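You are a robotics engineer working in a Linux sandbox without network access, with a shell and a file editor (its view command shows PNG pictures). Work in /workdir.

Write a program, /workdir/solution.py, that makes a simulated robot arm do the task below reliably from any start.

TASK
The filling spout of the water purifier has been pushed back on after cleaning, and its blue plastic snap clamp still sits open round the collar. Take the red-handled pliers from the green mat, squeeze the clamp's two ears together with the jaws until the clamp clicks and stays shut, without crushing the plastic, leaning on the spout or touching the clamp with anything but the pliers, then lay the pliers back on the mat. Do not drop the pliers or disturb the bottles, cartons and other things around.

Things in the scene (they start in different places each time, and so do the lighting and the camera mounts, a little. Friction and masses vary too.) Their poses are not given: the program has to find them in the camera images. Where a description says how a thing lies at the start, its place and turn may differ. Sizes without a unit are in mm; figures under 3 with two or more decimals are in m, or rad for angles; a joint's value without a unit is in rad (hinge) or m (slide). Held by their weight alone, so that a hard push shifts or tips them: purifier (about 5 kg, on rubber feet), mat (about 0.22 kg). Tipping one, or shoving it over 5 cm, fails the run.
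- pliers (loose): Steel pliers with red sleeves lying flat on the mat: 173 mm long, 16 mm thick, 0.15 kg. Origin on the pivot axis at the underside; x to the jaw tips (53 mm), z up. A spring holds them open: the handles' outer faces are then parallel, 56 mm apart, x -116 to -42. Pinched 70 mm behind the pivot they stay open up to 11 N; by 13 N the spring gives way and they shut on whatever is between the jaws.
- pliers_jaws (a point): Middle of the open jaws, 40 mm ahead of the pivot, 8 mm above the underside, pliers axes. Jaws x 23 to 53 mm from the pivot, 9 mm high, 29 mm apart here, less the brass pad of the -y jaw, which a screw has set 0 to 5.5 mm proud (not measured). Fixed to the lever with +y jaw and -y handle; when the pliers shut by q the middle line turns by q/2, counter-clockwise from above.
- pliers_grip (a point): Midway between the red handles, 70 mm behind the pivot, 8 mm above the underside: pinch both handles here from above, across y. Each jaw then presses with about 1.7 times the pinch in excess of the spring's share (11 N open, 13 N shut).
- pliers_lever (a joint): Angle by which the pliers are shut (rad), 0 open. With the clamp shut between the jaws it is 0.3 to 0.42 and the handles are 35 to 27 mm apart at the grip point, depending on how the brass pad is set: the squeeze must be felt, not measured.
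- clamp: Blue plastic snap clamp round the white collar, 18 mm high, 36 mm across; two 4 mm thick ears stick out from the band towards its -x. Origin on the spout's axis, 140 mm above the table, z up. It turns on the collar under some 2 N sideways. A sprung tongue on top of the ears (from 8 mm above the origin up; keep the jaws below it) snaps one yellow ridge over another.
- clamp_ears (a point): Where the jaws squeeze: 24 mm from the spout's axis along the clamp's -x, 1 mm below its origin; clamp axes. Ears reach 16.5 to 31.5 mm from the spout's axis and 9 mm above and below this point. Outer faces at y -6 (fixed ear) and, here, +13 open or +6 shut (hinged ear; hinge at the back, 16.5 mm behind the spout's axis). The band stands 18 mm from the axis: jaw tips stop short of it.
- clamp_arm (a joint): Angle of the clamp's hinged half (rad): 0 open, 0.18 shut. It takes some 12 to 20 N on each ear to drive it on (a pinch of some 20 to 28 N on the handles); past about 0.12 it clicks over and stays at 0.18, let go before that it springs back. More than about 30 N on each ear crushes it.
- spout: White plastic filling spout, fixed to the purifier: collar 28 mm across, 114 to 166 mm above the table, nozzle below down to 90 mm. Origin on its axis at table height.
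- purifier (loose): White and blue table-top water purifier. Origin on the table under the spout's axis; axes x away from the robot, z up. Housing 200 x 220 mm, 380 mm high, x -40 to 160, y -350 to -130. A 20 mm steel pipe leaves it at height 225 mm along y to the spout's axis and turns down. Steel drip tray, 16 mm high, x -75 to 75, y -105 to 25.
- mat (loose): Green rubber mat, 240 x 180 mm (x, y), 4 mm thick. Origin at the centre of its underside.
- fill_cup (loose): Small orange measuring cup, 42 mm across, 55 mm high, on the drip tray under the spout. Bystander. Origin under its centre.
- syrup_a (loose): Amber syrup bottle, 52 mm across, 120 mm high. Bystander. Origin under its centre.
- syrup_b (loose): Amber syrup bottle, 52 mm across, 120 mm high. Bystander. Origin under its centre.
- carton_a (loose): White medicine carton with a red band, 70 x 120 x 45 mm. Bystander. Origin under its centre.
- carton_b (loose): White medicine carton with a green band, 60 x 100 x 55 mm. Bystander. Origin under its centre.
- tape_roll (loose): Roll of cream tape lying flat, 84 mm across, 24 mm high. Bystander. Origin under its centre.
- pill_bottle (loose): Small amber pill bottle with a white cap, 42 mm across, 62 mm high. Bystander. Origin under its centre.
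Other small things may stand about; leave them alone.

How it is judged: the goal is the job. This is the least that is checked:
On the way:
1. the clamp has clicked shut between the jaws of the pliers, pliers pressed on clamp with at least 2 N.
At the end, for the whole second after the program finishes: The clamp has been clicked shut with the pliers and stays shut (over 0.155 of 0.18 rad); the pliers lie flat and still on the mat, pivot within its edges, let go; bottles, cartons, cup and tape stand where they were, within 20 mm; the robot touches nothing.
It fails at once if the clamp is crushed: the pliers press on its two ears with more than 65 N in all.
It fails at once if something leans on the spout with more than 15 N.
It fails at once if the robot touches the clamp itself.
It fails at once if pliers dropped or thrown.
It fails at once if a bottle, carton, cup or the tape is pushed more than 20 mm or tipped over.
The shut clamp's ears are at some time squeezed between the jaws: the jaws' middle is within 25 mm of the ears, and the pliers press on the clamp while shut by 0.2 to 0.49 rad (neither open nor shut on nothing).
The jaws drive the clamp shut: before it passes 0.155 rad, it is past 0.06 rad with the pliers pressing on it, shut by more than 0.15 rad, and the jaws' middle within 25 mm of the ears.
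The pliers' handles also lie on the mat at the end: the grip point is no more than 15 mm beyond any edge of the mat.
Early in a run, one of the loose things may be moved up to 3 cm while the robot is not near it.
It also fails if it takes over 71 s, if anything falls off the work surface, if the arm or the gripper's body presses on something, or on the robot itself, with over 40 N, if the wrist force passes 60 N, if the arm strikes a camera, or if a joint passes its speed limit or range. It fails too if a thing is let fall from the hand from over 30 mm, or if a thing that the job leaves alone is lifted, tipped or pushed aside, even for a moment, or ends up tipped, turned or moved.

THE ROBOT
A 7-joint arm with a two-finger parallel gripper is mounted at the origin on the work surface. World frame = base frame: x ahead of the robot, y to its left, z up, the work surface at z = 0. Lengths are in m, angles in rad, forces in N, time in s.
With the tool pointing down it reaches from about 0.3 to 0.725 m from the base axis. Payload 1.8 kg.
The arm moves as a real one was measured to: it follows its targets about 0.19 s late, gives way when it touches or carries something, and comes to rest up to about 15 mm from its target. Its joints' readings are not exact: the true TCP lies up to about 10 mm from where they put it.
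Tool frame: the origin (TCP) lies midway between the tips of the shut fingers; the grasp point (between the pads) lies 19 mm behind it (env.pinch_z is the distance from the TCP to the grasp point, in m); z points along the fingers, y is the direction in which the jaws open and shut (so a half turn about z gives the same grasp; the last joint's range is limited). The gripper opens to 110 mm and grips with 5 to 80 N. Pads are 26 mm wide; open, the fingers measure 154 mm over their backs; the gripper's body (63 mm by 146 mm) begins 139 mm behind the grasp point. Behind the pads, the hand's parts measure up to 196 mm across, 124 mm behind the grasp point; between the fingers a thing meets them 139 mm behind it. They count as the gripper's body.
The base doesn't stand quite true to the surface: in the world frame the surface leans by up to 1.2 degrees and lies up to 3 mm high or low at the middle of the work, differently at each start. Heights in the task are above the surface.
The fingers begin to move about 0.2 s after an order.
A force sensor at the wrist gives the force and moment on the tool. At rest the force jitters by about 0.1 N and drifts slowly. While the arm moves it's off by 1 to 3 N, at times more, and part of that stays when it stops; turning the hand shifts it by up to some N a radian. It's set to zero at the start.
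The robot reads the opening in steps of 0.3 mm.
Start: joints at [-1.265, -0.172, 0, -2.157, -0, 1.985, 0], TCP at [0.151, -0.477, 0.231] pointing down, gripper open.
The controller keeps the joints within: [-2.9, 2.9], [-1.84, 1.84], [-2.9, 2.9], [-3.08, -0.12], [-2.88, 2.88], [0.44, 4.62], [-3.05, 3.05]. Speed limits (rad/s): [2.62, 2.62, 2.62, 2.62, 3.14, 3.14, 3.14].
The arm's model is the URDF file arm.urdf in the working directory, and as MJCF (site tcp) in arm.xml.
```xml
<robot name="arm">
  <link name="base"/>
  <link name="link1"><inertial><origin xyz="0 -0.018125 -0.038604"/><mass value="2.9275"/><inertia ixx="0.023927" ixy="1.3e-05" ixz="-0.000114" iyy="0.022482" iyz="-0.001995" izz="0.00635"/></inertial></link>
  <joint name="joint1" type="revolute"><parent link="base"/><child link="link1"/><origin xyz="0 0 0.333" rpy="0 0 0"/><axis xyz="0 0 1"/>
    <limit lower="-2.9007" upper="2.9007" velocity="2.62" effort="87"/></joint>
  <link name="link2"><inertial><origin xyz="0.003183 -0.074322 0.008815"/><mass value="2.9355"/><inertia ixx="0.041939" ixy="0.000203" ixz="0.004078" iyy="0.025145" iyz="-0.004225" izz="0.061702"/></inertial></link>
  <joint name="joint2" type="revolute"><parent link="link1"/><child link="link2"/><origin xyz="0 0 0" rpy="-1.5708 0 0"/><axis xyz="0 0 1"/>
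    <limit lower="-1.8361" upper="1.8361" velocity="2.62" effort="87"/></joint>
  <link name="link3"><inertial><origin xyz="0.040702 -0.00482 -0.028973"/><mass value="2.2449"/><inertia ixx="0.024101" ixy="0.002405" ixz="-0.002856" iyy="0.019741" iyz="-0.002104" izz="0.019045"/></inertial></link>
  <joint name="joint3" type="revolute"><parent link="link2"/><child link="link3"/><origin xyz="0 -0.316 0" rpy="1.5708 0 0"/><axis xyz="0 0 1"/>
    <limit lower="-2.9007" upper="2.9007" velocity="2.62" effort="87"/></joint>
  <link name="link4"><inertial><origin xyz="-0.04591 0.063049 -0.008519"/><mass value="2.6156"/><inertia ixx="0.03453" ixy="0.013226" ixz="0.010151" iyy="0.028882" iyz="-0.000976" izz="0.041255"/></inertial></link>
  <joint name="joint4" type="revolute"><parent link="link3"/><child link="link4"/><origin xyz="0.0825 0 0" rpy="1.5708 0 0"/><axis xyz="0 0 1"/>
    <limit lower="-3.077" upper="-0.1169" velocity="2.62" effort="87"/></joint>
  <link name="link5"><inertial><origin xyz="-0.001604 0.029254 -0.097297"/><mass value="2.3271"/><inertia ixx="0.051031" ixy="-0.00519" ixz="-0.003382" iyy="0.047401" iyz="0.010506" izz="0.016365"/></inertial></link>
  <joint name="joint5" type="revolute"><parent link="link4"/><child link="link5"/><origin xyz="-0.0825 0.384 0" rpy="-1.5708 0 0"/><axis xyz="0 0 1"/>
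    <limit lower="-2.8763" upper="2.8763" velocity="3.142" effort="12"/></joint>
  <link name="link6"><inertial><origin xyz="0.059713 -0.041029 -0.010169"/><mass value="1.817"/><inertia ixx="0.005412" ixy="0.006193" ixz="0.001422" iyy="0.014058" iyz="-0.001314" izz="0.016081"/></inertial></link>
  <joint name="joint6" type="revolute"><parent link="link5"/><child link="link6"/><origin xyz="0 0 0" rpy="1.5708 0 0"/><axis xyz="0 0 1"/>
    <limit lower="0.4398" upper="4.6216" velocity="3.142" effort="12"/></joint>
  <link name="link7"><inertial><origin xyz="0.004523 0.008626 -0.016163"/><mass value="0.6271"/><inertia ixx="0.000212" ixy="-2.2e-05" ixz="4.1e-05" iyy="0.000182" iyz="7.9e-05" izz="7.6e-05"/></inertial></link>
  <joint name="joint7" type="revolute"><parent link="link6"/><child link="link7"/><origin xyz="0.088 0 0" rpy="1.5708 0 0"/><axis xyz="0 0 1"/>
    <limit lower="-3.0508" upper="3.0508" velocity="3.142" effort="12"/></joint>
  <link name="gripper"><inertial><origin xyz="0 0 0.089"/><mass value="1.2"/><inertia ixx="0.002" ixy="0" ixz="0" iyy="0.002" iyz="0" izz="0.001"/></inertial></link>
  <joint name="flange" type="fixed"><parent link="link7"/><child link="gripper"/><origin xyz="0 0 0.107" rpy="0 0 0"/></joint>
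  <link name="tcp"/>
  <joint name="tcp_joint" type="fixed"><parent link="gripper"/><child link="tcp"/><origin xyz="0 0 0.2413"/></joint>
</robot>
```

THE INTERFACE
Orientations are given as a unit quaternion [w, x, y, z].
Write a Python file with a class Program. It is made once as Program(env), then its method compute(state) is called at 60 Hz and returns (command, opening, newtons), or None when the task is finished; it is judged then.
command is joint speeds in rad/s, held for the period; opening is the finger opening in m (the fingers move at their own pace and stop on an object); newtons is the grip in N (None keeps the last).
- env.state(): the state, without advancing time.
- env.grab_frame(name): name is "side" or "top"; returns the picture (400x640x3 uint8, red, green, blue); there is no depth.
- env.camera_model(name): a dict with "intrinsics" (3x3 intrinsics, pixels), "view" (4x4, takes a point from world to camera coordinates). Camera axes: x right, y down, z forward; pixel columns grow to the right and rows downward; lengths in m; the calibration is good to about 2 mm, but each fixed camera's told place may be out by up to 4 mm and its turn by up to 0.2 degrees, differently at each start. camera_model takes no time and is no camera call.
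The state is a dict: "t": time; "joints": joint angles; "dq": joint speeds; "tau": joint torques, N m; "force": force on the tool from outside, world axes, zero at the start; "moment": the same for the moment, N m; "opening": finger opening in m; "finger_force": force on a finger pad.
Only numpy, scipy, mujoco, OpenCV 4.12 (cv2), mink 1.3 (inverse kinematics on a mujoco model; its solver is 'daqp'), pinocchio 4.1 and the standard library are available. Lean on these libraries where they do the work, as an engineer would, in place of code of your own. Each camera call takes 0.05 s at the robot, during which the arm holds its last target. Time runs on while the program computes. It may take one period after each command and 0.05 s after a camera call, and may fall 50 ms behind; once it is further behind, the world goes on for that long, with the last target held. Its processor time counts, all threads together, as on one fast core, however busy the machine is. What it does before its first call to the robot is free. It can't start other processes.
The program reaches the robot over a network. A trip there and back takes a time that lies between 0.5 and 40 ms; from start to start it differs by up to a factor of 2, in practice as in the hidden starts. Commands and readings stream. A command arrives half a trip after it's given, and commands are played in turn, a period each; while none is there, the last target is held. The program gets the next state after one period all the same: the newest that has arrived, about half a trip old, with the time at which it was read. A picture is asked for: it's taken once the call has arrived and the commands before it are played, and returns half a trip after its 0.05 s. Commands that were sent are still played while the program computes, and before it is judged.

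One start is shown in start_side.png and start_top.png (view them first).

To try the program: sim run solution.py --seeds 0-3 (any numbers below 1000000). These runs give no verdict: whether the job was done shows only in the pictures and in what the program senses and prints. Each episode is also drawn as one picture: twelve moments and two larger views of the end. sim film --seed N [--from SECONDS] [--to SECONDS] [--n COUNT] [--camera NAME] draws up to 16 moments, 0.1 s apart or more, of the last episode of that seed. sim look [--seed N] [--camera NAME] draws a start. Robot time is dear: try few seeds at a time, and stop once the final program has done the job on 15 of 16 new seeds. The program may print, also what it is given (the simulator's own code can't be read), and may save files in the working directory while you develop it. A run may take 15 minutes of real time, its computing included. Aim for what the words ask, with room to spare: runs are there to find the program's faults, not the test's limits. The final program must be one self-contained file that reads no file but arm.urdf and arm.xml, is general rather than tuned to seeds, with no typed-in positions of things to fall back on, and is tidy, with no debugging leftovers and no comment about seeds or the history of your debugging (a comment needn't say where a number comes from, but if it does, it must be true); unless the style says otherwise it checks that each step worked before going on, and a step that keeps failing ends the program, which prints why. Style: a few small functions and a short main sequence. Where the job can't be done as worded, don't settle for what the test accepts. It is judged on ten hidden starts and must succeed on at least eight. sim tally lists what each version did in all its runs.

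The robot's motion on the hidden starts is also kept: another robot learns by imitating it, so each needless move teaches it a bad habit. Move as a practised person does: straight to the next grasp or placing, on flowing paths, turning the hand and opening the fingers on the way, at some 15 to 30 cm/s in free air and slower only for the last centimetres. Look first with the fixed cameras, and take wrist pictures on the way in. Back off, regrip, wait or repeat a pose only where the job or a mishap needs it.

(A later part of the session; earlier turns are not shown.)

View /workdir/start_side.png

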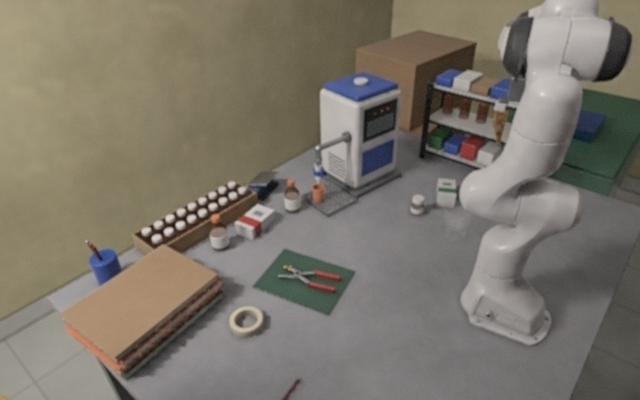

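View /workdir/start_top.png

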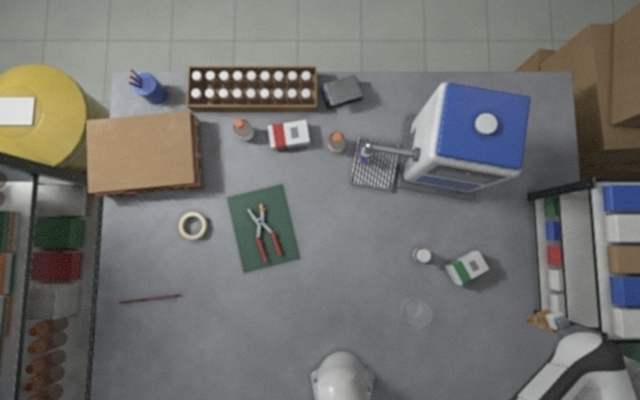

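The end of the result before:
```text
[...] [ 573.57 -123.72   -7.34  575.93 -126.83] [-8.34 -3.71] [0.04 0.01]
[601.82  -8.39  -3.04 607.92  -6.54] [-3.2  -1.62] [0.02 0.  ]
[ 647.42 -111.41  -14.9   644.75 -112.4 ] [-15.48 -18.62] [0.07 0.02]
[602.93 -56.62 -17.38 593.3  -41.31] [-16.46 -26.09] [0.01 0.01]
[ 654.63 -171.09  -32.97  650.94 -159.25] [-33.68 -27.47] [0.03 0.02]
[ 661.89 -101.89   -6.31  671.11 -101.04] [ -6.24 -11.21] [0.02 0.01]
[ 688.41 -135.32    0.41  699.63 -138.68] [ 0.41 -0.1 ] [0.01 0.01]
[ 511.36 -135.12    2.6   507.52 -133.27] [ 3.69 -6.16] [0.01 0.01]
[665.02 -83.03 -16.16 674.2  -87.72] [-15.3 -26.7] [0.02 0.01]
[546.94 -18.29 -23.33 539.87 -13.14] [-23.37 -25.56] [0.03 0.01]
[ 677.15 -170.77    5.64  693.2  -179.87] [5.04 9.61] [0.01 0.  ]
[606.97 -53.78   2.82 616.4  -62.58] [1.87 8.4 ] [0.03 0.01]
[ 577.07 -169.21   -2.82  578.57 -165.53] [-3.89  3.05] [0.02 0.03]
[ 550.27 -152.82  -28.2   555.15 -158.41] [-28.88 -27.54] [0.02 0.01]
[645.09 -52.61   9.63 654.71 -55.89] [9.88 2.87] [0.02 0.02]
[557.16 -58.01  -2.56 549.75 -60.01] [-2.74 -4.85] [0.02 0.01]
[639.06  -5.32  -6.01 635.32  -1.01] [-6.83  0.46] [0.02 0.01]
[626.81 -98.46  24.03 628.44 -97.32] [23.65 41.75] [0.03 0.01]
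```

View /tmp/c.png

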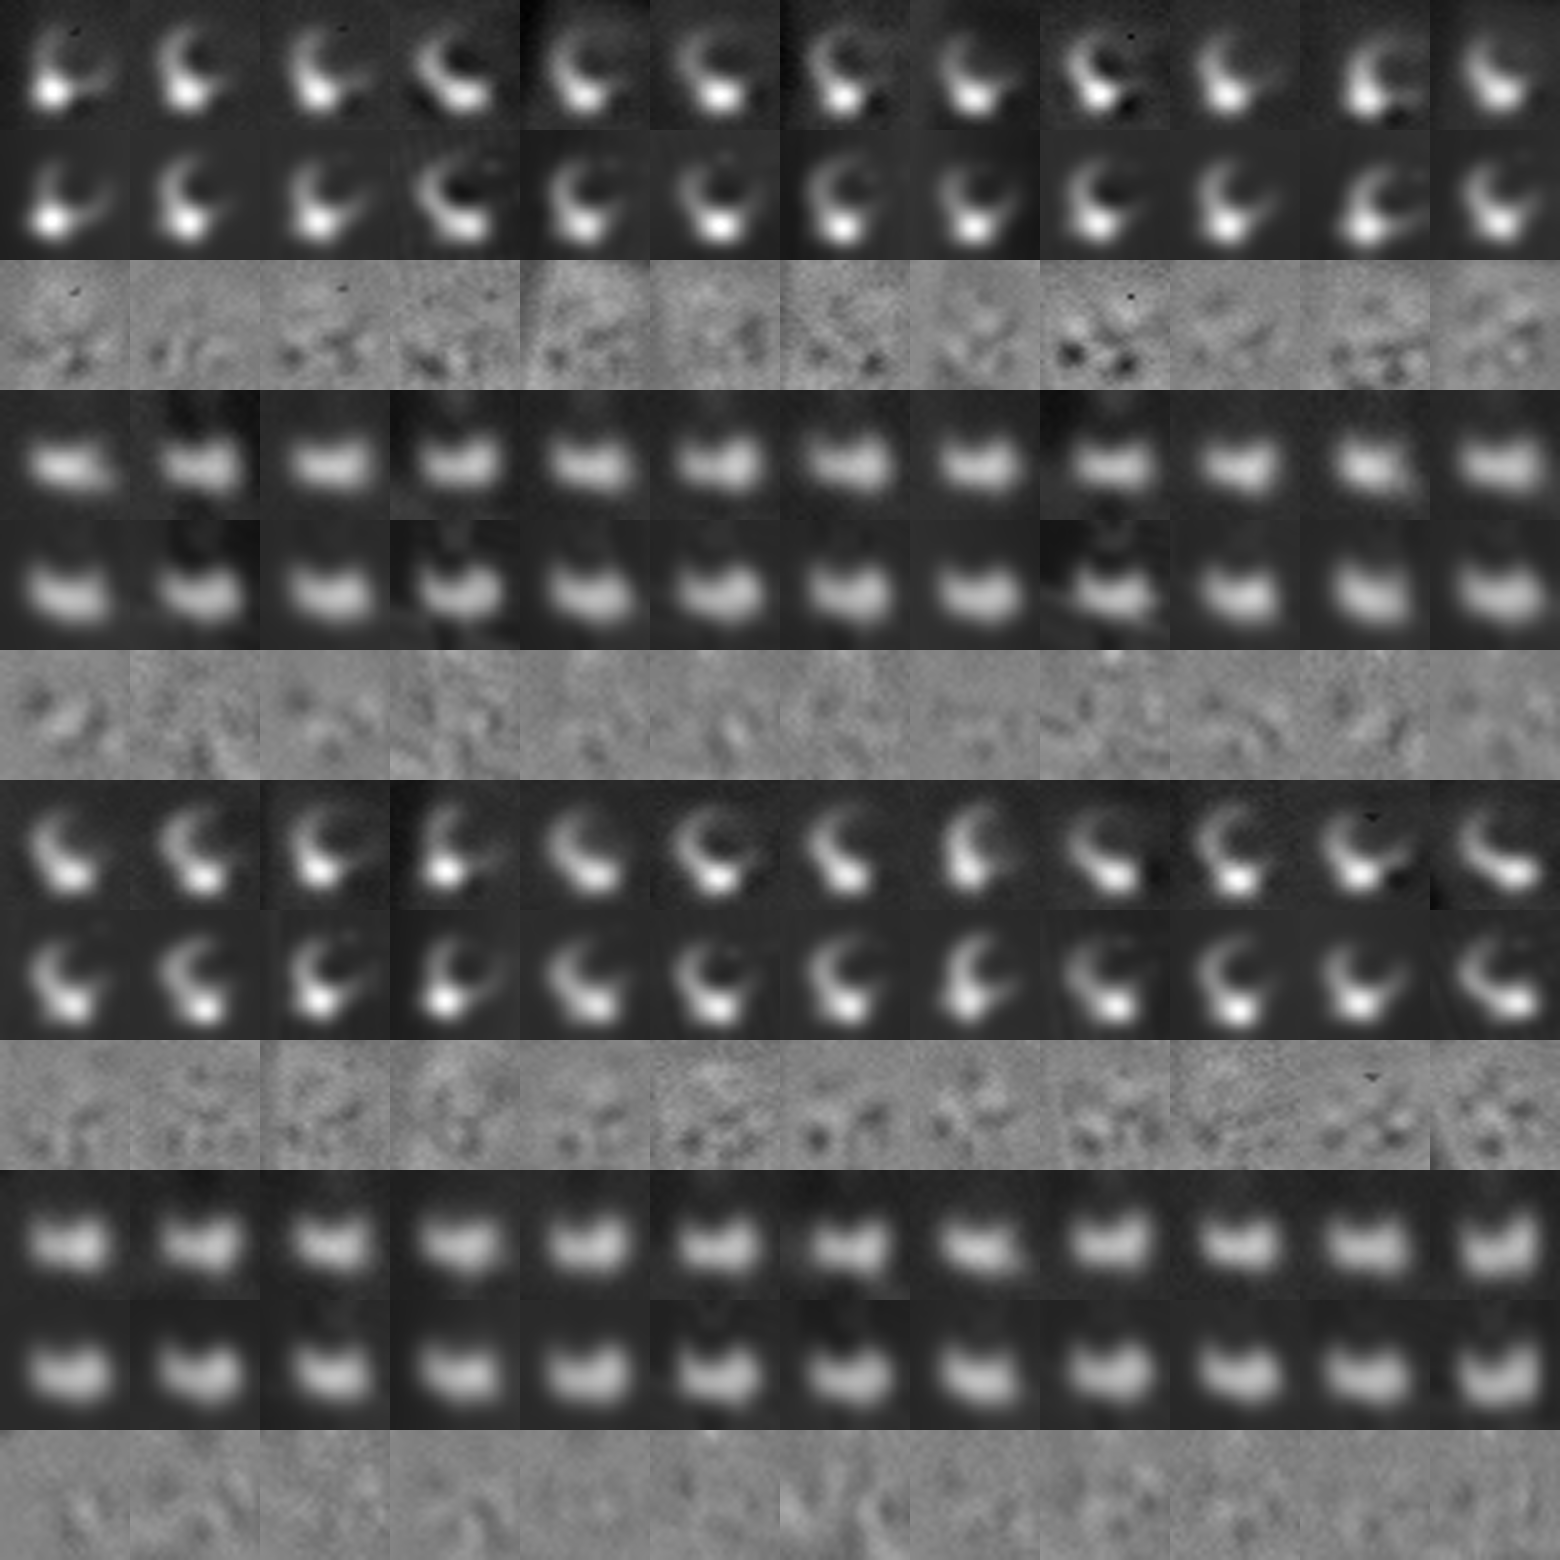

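```bash
cd /workdir; cat > part1.py <<'E'
"""Shut the purifier's snap clamp with the pliers, then lay the pliers back on the mat.

The pliers and the clamp are found by fitting simple shapes to both fixed cameras' pictures.
Just short of the clamp the held pliers are measured in the same cameras, so that the errors
of the cameras and of the joint readings cancel. The pinch then rises until the click is felt.
Poses are 4x4 matrices. Motions are generators that yield once per control period.
"""
from collections import deque

import cv2
import mink
import mujoco
import numpy as np
from scipy.interpolate import BPoly
from scipy.spatial.transform import Rotation

cv2.setNumThreads(1)

DT = 1 / 60
MM = 1e-3
UP = np.array([0.0, 0.0, 1.0])
MAT_Z = 0.004
CLAMP_Z = 0.140
GRIP_X = -0.066             # where the fingers pinch, from the pliers' pivot
HOLD_N = 10.5               # pinch that carries the pliers and leaves them open
MAX_PINCH_N = 32.0
OPEN = 0.095                # finger opening that clears the handles

# Points in the pliers' frame.
RIVET = MM * np.array([0, 0, 14])
BRASS = MM * np.array([38, -17, 11])
TIPS = MM * np.array([53, 1.4, 8])          # middle of the gap, for a pad set half way
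# Places of TIPS in the clamp's frame: in line with the open ears and well below the tongue.
STAND_OFF = MM * np.array([-62, 3.5, -3])
BITE = MM * np.array([-21, 3.5, -3])

# Colour mixes (red, green, blue) that are zero on grey and on one more colour.
BLUE = np.float32([0.28, -1, 0.72])         # blind to the orange cup
RED = np.float32([1, -1.9, 0.9])            # blind to the fingers
YELLOW = np.float32([0.55, 0.45, -1])       # blind to the mat


class Failed(Exception):
    """A step did not work."""


# ---------------------------------------------------------------- geometry

def pose(position=(0, 0, 0), yaw=0.0, pitch=0.0, roll=0.0):
    T = np.eye(4)
    T[:3, :3] = Rotation.from_euler("ZYX", [yaw, pitch, roll]).as_matrix()
    T[:3, 3] = position
    return T


def apply(T, points):
    return np.asarray(points) @ T[:3, :3].T + T[:3, 3]


def heading(T):
    return np.arctan2(T[1, 0], T[0, 0])


def nudged(T, x, y, turn=0.0):
    return pose((x, y, 0)) @ T @ pose(yaw=turn)


def prism(outline, z0, z1):
    """Corners of an upright convex solid given in mm."""
    return MM * np.array([(x, y, z) for x, y in outline for z in (z0, z1)])


def box(x0, x1, y0, y1, z0, z1):
    return prism([(x0, y0), (x0, y1), (x1, y1), (x1, y0)], z0, z1)


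def cylinder(r, z0, z1, x=0, y=0):
    a = np.linspace(0, 2 * np.pi, 20, endpoint=False)
    return prism(zip(x + r * np.cos(a), y + r * np.sin(a)), z0, z1)


# A shape is a list of (paint, solid), drawn in order. Paint 0 only hides what is behind it.
HANDLES = [(1, box(-119, -42, -28, -17, 2, 15)), (2, box(-119, -42, 17, 28, 2, 15))]
NEAR_FINGER = np.vstack([box(-12, 12, 28, 33, 0, 1), box(-13, 13, 28, 55, 69, 70)])
CLAMP = [(1, cylinder(17, -9, 9)), (1, cylinder(17, -9, 9, y=3)), (1, cylinder(3, -9, 9, x=17)),
         (1, box(-31.5, -15, -6, -2, -10, 8)),
         (1, prism([(-14, 7.5), (-30.5, 10.5), (-30, 14.3), (-13, 11.5)], -10, 8)),
         (2, box(-31.5, -21, -1, 7, 8, 15))]
SPOUT = [(3, cylinder(14, 9, 26)), (0, cylinder(12, 26, 45)), (0, cylinder(10, 45, 90))]


# ---------------------------------------------------------------- vision

class View:
    """One picture and its camera."""

    def __init__(self, env, name):
        model = env.camera_model(name)
        self.image = np.float32(env.grab_frame(name))
        self.projection = np.asarray(model["intrinsics"]) @ np.asarray(model["view"])[:3]
        self.eye = np.linalg.inv(model["view"])[:3, 3]

    def pixels(self, points):
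        u = apply(self.projection, points)
        return u[..., :2] / u[..., 2:]

    def sample(self, image, grid):
        return cv2.remap(image, np.float32(self.pixels(grid)), None, cv2.INTER_CUBIC)


def level_grid(centre, reach, step):
    x, y = np.meshgrid(*[np.arange(-reach, reach + step / 2, step)] * 2)
    return centre + np.dstack([x, y, 0 * x])


def peak(grid, score):
    return grid.reshape(-1, 3)[score.argmax()]


def triangulate(top, by_top, side, by_side):
    """The point on the top camera's ray that is nearest the side camera's ray."""
    rays = np.c_[by_top - top.eye, side.eye - by_side]
    return top.eye + rays[:, 0] * np.linalg.lstsq(rays, side.eye - top.eye, rcond=None)[0][0]


def render(view, shape, T, corner, size, fine=5, blur=1.9):
    """How much of each pixel of a window each paint covers, blurred as the cameras' colours are."""
    canvas = np.zeros((size[1] * fine, size[0] * fine, 3), np.uint8)
    for paint, solid in shape:
        points = (view.pixels(apply(T, solid)) - corner + 0.5) * fine - 0.5
        hull = cv2.convexHull(np.int32(np.round(16 * points)))
        cv2.fillConvexPoly(canvas, hull, [255 * (paint == k) for k in (1, 2, 3)], shift=4)
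    cover = cv2.resize(canvas, tuple(size), interpolation=cv2.INTER_AREA) / np.float32(255)
    return cv2.GaussianBlur(cover, None, blur).reshape(-1, 3)


def fit(view, colour, outline, scene, steps):
    """Find the x for which scene(x) = (shape, pose) best matches a colour mix round outline.

    Returns x and the share of the colour's variance that the shape explains.
    """
    u = view.pixels(outline)
    lo = np.maximum(np.int32(u.min(0)) - 6, 0)
    hi = np.minimum(np.int32(u.max(0)) + 7, view.image.shape[1::-1])
    rgb = view.image[lo[1]:hi[1], lo[0]:hi[0]].reshape(-1, 3)
    data = rgb @ colour
    background = np.c_[np.ones(len(rgb)), rgb[:, 2], np.indices((hi - lo)[::-1]).reshape(2, -1).T]

    def solve(A, b):
        return np.linalg.solve(A.T @ A + 1e-3 * np.eye(A.shape[1]), A.T @ b)

    def residual(x):
        basis = np.c_[render(view, *scene(x), lo, hi - lo), background]
        return data - basis @ solve(basis, data)

    x = np.zeros(len(steps))
    for _ in range(10):
        slopes = np.array([residual(x + s) - residual(x - s) for s in np.diag(steps)]).T / 2
        move = np.clip(solve(slopes, -residual(x)), -5, 5)
        x += move * steps
        if abs(move).max() < 0.15:
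            break
    return x, 1 - residual(x).var() / data.var()


def fit_level(view, colour, shape, guess, cover=(), turn=True):
    """Slide (and turn) a shape at its guessed height until it matches. Returns pose and match."""
    outline = apply(guess, np.vstack([solid for _, solid in shape]))
    steps = [MM, MM, 0.03] if turn else [MM, MM]
    x, match = fit(view, colour, outline, lambda x: ([*shape, *cover], nudged(guess, *x)), steps)
    return nudged(guess, *x), match


def slide_to_red(view, guess, reach):
    """Coarse search for the level shift that puts both handles on red."""
    red = cv2.GaussianBlur(view.image @ RED, None, 1)
    shifts = level_grid(0, reach, 3 * MM)
    spots = apply(guess, MM * np.array([(x, y, 9) for x in (-112, -95, -80, -50) for y in (-22, 22)]))
    return pose(peak(shifts, sum(view.sample(red, shifts + spot) for spot in spots))) @ guess


def find_mat(top):
    """The mat's pose, x along its length and away from the robot."""
    grid = level_grid((0.5, 0.1, MAT_Z), 0.45, 4 * MM)
    r, g, b = cv2.split(top.sample(top.image, grid))
    green = np.uint8((g > 1.14 * r) & (g > 1.06 * b))
    outlines = cv2.findContours(green, cv2.RETR_EXTERNAL, cv2.CHAIN_APPROX_NONE)[0]
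    for outline in sorted(outlines, key=cv2.contourArea, reverse=True):
        centre, size, angle = cv2.minAreaRect(np.float32(grid[outline[:, 0, 1], outline[:, 0, 0], :2]))
        if np.allclose(sorted(size), (0.18, 0.24), atol=0.03):
            yaw = np.radians(angle + 90 * (size[0] < size[1]))
            return pose((*centre, MAT_Z), np.arctan(np.tan(yaw)))
    raise Failed("the mat is not to be seen")


def find_pliers(top, side, mat):
    grid = apply(mat, level_grid(0.01 * UP, 0.15, 2 * MM)[25:-25])
    red = top.sample(top.image @ RED, grid)
    handles = grid[red > 0.4 * red.max()][:, :2]
    if len(handles) < 100:
        raise Failed("there are no red handles on the mat")
    middle = handles.mean(0)
    yaw = min(np.radians(np.arange(-90, 90, 2)),
              key=lambda a: abs((handles - middle) @ (-np.sin(a), np.cos(a))).std())
    ways = [pose((*middle, MAT_Z), a) @ pose((0.080, 0, 0)) for a in (yaw, yaw + np.pi)]
    guess = max(ways, key=lambda T: find_spot(top, YELLOW, apply(T, BRASS), 0.012, 2)[1])
    by_top, match = fit_level(top, RED, HANDLES, guess)
    by_side, side_match = fit_level(side, RED, HANDLES, slide_to_red(side, by_top, 0.024), turn=False)
    if min(match, side_match) < 0.6:
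        raise Failed("the red thing on the mat does not look like the pliers")
    return pose(triangulate(top, by_top[:3, 3], side, by_side[:3, 3]), heading(by_top))


def fit_clamp(top, guess):
    """The clamp's pose at the guessed height, from the bluest spot near the guess (its ears)."""
    ears = find_spot(top, BLUE, apply(guess, BITE), 0.04, 2)[0]
    rough = pose(ears - apply(guess, BITE)) @ guess
    rough = fit_level(top, BLUE, CLAMP, rough, SPOUT)[0]
    return fit_level(top, BLUE, CLAMP, rough, SPOUT)


def find_clamp(top, side):
    """The clamp is the small thing that is blue in both views and has the orange cup below it."""
    def small(view, colour, grid, size):
        image = cv2.GaussianBlur(view.image @ colour, None, 1.5)
        image = cv2.morphologyEx(image, cv2.MORPH_TOPHAT, np.ones((size, size)))
        return view.sample(cv2.dilate(image, np.ones((3, 3))), grid)

    grid = level_grid((0.55, 0, CLAMP_Z), 0.4, 4 * MM)
    votes = small(top, BLUE, grid, 15), small(side, BLUE, grid, 15), small(side, YELLOW, grid - 0.095 * UP, 25)
    by_top, match = fit_clamp(top, pose(peak(grid, np.prod(votes, 0))))
    blue = find_spot(side, BLUE, by_top[:3, 3], 0.04, 3)[0]
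    by_side, side_match = fit_level(side, BLUE, CLAMP, pose(blue, heading(by_top)) @ pose((0.01, -0.005, 0)),
                                    SPOUT, turn=False)
    if min(match, side_match) < 0.7:
        raise Failed("the clamp is not to be seen")
    return pose(triangulate(top, by_top[:3, 3], side, by_side[:3, 3]), heading(by_top))


def find_spot(view, colour, near, reach, radius):
    """Place, level with near, and contrast of the strongest spot of a colour (radius in pixels)."""
    image = view.image @ colour
    image = cv2.GaussianBlur(image, None, radius) - cv2.GaussianBlur(image, None, 2 * radius)
    grid = level_grid(near, reach, 0.5 * MM)
    score = view.sample(image, grid)
    grid = level_grid(peak(grid, score), 4 * radius * MM, 0.5 * MM)
    weight = np.maximum(view.sample(image, grid) - 0.5 * score.max(), 1e-9)
    return np.average(grid.reshape(-1, 3), 0, weight.ravel()), score.max()


def find_held_pliers(top, side, guess):
    """Shift the guess onto the brass pad and rivet (top view) and the handles (side view)."""
    brass, brass_contrast = find_spot(top, YELLOW, apply(guess, BRASS), 0.018, 2)
    rivet, rivet_contrast = find_spot(top, -np.ones(3, np.float32) / 3,
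                                      brass + guess[:3, :3] @ (RIVET - BRASS), 0.006, 1)
    rough = slide_to_red(side, guess, 0.027)

    def scene(x):
        return HANDLES + [(3, NEAR_FINGER + (GRIP_X + x[2], 0, 0))], nudged(rough, *x[:2])

    x, match = fit(side, RED, apply(rough, box(-119, -65, -28, 28, 0, 16)), scene, [MM, MM, MM])
    if brass_contrast < 2 or rivet_contrast < 2 or match < 0.6:
        raise Failed("the pliers are not to be seen in the hand")
    found = triangulate(top, rivet, side, apply(scene(x)[1], RIVET))
    return pose(found - apply(guess, RIVET)) @ guess
E
cat > t3.py <<'E'
from part1 import *
import part1,time,pickle
np.set_printoptions(suppress=True,linewidth=200,precision=1)
class Env:
    def __init__(s,d): s.d=d
    def camera_model(s,n): return dict(intrinsics=s.d[n][1],view=s.d[n][2])
    def grab_frame(s,n): return s.d[n][0]
L=[];f0=part1.fit;s0=part1.find_spot;SP=[]
def f(*a): r=f0(*a);L.append((r,a));return r
def sp(*a): r=s0(*a);SP.append(r);return r
part1.fit=f;part1.find_spot=sp
def overlay(r,a,k=8,n=44):
    v=a[0];shape,T=a[3](r[0]);c=v.pixels(a[2]).mean(0).round()
    im=cv2.resize(cv2.getRectSubPix(v.image,(n,n),tuple(c)),None,fx=k,fy=k,interpolation=cv2.INTER_CUBIC)*1.3
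    for _,s in shape: cv2.polylines(im,[cv2.convexHull(np.int32((v.pixels(apply(T,s))-c+n/2)*k))],True,(0,255,0))
    return im
def topov(v,T,k=8,n=44):
    c=v.pixels(apply(T,[.05,0,0])).round();im=cv2.resize(cv2.getRectSubPix(v.image,(n+20,n+20),tuple(c)),(n*k,n*k),interpolation=cv2.INTER_CUBIC)*1.2
    for p in (RIVET,BRASS,(.053,.0185,.012),(.053,-.0185,.012)): cv2.circle(im,np.int32((v.pixels(apply(T,p))-c+n/2+10)*k*n/(n+20)),2,(0,255,0),-1)
    return im
if __name__=='__main__':
  for i in range(24):
    d=np.load(f'data/s{i}.npz');e=Env({n:(d[n][0],d[n+'K'],d[n+'V']) for n in('top','side')});top,side=View(e,'top'),View(e,'side');L.clear()
    t=time.process_time();mat=find_mat(top);P=find_pliers(top,side,mat);Cl=find_clamp(top,side);t=time.process_time()-t
    I=np.linalg.inv(P);b=find_spot(top,YELLOW,apply(P,BRASS),.01,2);r=find_spot(top,-np.ones(3,'f4')/3,apply(P,RIVET),.005,1)
    S=fit_level(side,RED,HANDLES,slide_to_red(side,P,.04))[0]
    print(i,'%.2f'%t,P[:3,3]*1e3,np.array([heading(P),heading(S)-heading(P)])*57.3,'mat',(np.linalg.inv(mat)@P)[:2,3]*1e3,Cl[:3,3]*1e3,round(heading(Cl)*57.3),np.array([l[0][1] for l in L])*100,'b',apply(I,b[0])[:2]*1e3,round(b[1]),'r',apply(I,r[0])[:2]*1e3,round(r[1]))
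  ims=[]
  for r in ('b1','b2','b3','a0'):
    log,pics=pickle.load(open(f'data/{r}.pkl','rb'))
    V=lambda k:[View(Env({0:o}),0) for o in pics[k][0]]
    top,side=V('start');P=find_pliers(top,side,find_mat(top));G=pics['grasp'][1]
    H=np.linalg.inv(G)@pose(G[:3,3],heading(G))@pose((.064,0,0));col=[]
    for k in ('stand','reopen'):
        g=pics[k][1]@H;T=find_held_pliers(*V(k),g);print(r,k,(T-g)[:3,3]*1e3,(P-G@H)[:3,3]*1e3,L[-1][0][0]*1e3,L[-1][0][1],SP[-2][1],SP[-1][1],g[:3,:3].T@(SP[-2][0]-SP[-1][0])*1e3);col+=[overlay(*L[-1]),topov(V(k)[0],T)]
    ims.append(np.hstack(col))
  cv2.imwrite('/tmp/c.png',np.vstack(ims)[...,::-1].clip(0,255).astype('u1'))
E
OMP_NUM_THREADS=1 python t3.py
```

View /tmp/c.png

```text
0 0.06 [526.7 108.5   0.1] [-1.8 -0.3] mat [ 24.6 -18.1] [643.5 -23.  134. ] -27 [94.4 95.9 97.2 97.2 96.8 96. ] b [ 35.9 -20.4] 15 r [ 0.5 -0.1] 12
1 0.05 [550.  158.2  10.5] [11.8  0.5] mat [32.2 11.8] [ 600.6 -172.6  143.2] -18 [94.1 91.2 98.7 98.7 96.7 90.8] b [ 36.3 -19. ] 16 r [-0.2  0.3] 11
2 0.05 [446.1 271.3   2.1] [14.1 -0.4] mat [32.1 -2.6] [667.9 -45.2 136.8] -16 [92.7 94.2 97.4 97.4 98.3 94.2] b [ 38.8 -15.2] 12 r [1.4 0. ] 12
3 0.06 [493.1 209.9   0.2] [-9.8 -1. ] mat [30.   9.6] [ 601.1 -182.7  140.4] 9 [93.1 93.5 97.6 97.5 96.9 93.1] b [ 37.9 -14.2] 11 r [1. 1.] 11
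4 0.06 [518.8 336.2   2.5] [14.5 -0.5] mat [34.6 21.7] [ 619.6 -123.6  138. ] -9 [93.1 93.3 92.1 92.8 98.1 93.4] b [ 38.7 -13.9] 12 r [ 1.1 -0.8] 10
5 0.06 [514.1 175.6   6.1] [-14.4  -0.8] mat [ 20.1 -14.4] [608.9  15.2 139.7] 1 [90.4 89.  96.5 96.1 98.  89.3] b [ 36.5 -18. ] 11 r [-0.   0.2] 11
6 0.06 [511.4  58.1   9.9] [-29.4  -0.3] mat [38.  12.6] [ 573.4 -122.8  142.9] -6 [92.3 92.5 94.2 94.4 98.1 92.9] b [ 37.6 -17.8] 9 r [1.4 0.1] 11
7 0.05 [460.3 179.5   3.7] [10.3 -1.3] mat [28.8  0.4] [601.4  -8.4 140.9] -4 [94.6 95.5 97.5 97.6 99.3 95.7] b [ 37.5 -13.9] 12 r [0.1 0.1] 13
8 0.05 [522.3 202.7   6. ] [-18.2   0. ] mat [23.5 11.2] [ 647.5 -111.6  139.7] -15 [93.1 93.6 93.2 93.4 97.1 93.8] b [ 37.4 -13.4] 8 r [0.7 1. ] 15
9 0.06 [575.1 174.9  -8.3] [-20.4   0.1] mat [37.3 20.5] [604.6 -57.2 127.8] -16 [91.3 92.6 97.8 97.9 97.7 92.4] b [ 39.5 -14.4] 10 r [1.1 0.3] 15
10 0.06 [513.7 138.1  -0. ] [-11.7  -0.5] mat [ 29.7 -13.5] [ 655.4 -172.7  131.7] -34 [91.8 95.  96.2 96.2 97.  94.9] b [ 36.5 -17.8] 12 r [-0.3 -0.6] 7
11 0.05 [560.3 147.8   2.4] [10.9 -1. ] mat [ 25.8 -13.8] [ 660.8 -100.9  143.2] -4 [90.8 94.7 96.  96.2 98.5 94.8] b [ 38.  -16.1] 12 r [-0.3  0.2] 13
12 0.06 [608.  259.4   1.6] [ 6.8 -0.7] mat [ 38.3 -16.4] [ 686.7 -134.   145.7] 2 [94.4 93.  98.8 98.9 99.  92.8] b [ 37.3 -17.2] 12 r [0.3 0.3] 14
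13 0.05 [539.5 105.1   1.9] [ 6.9 -0.4] mat [ 20.6 -16.7] [ 511.4 -135.2  137.1] 5 [94.6 95.8 98.4 98.3 97.3 95.7] b [ 36.6 -18.8] 12 r [ 0.  -0.2] 10
14 0.06 [478.9 198.5   5.7] [23.5 -0.9] mat [29.8 -6.4] [663.4 -81.8 146.4] -15 [92.9 95.5 96.4 96.4 98.2 95.7] b [ 38.2 -18.6] 15 r [1.2 0.1] 13
15 0.06 [504.2 174.2   0.6] [-2.3 -0.5] mat [ 38.2 -19.8] [547.3 -18.5 134.2] -24 [94.8 94.3 96.3 96.1 98.3 94.3] b [ 38.3 -18. ] 15 r [ 1.5 -0.1] 20
16 0.06 [441.5 203.8   9.6] [-2.9 -0.3] mat [25.5 -8.2] [ 674.4 -168.6  150.2] 7 [95.7 93.7 98.5 98.3 99.1 93.9] b [ 37.2 -17.7] 14 r [0.3 0.3] 13
17 0.05 [577.  265.   15.6] [19.1 -1.4] mat [27.7 -0.3] [605.4 -53.4 148.5] 3 [91.6 95.9 96.7 96.7 98.4 96.5] b [ 36.  -18.9] 11 r [ 0.5 -0.1] 8
18 0.05 [559.  215.7   4. ] [-30.1   0.4] mat [ 28.  -14.9] [ 577.  -169.6  138.3] -3 [89.  89.3 97.5 97.4 96.5 89.5] b [ 37.2 -16. ] 14 r [0.4 1.1] 10
19 0.06 [553.3 273.3  10.5] [-4.4 -1.3] mat [30.3  8.2] [ 549.4 -151.8  144.9] -27 [94.1 93.  97.6 97.5 98.8 93.5] b [ 37.7 -16.7] 12 r [1.3 0.2] 12
20 0.05 [439.  316.4   0.4] [ 5.5 -0.9] mat [ 20.7 -15.9] [643.7 -52.1 145.5] 10 [93.1 94.3 97.6 97.5 98.  94.2] b [ 36.5 -19.8] 15 r [-0.4 -0.1] 17
21 0.05 [579.9 328.5   1.4] [ 4.5 -0.2] mat [23.8 16.2] [556.9 -57.3 138.4] 0 [92.7 94.2 97.2 97.1 98.4 94.3] b [ 36.8 -18.6] 12 r [0.5 0.6] 14
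22 0.05 [516.8 134.7  -0. ] [1.6 0.2] mat [26.8 -5.3] [639.9  -6.1 135.7] -7 [94.9 95.4 97.5 97.5 98.7 95.2] b [ 37.4 -15.3] 13 r [0.6 0.5] 14
23 0.07 [542.7 272.2  -2.6] [-1.8 -0.8] mat [21.  -5.5] [626.  -97.7 140.8] 26 [91.5 92.2 97.1 95.  98.3 92.3] b [ 36.9 -16.8] 10 r [0.5 0.2] 13
b1 stand [-3.   5.6 -2.2] [-3.8 -0.8  1.2] [ 1.3 -0.2 -7. ] 0.9637879994267486 12.934708 17.211174 [ 35.8 -19.1  -2.6]
b1 reopen [-2.9  6.  -1.1] [-3.8 -0.8  1.2] [ 2.8 -1.  -7.6] 0.9496834198077468 13.673302 15.561028 [ 35.7 -19.4  -2.6]
b2 stand [ 0.1  1.1 -7.8] [-1.9 -1.5 -8.3] [-0.8  0.4  1.5] 0.9328838311627674 12.771092 19.388187 [ 37.  -15.2  -2.8]
b2 reopen [-0.5  1.2 -7.4] [-1.9 -1.5 -8.3] [-1.   0.2  3.2] 0.9561921257452293 13.229939 18.845072 [ 36.2 -15.6  -2.7]
b3 stand [ 0.9  3.8 -2.4] [-2.2  0.2 -4.8] [-2.6  0.5 -1.2] 0.975428618343443 11.224285 19.537611 [ 37.3 -12.8  -2.9]
b3 reopen [ 0.9  3.9 -1.9] [-2.2  0.2 -4.8] [-1.5  0.5 -2. ] 0.9802927064705254 11.21868 18.60179 [ 37.9 -12.7  -3. ]
a0 stand [  3.3  -1.  -13.3] [  1.6  -1.1 -13.8] [  0.9  -0.7 -10.4] 0.9309507433912404 15.3961315 21.140968 [ 34.1 -19.1  -3. ]
a0 reopen [ 2.3 -1.1 -9.3] [  1.6  -1.1 -13.8] [  4.4  -1.8 -12.5] 0.9070994654653812 14.146484 20.53079 [ 32.2 -19.5  -3.1]
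```

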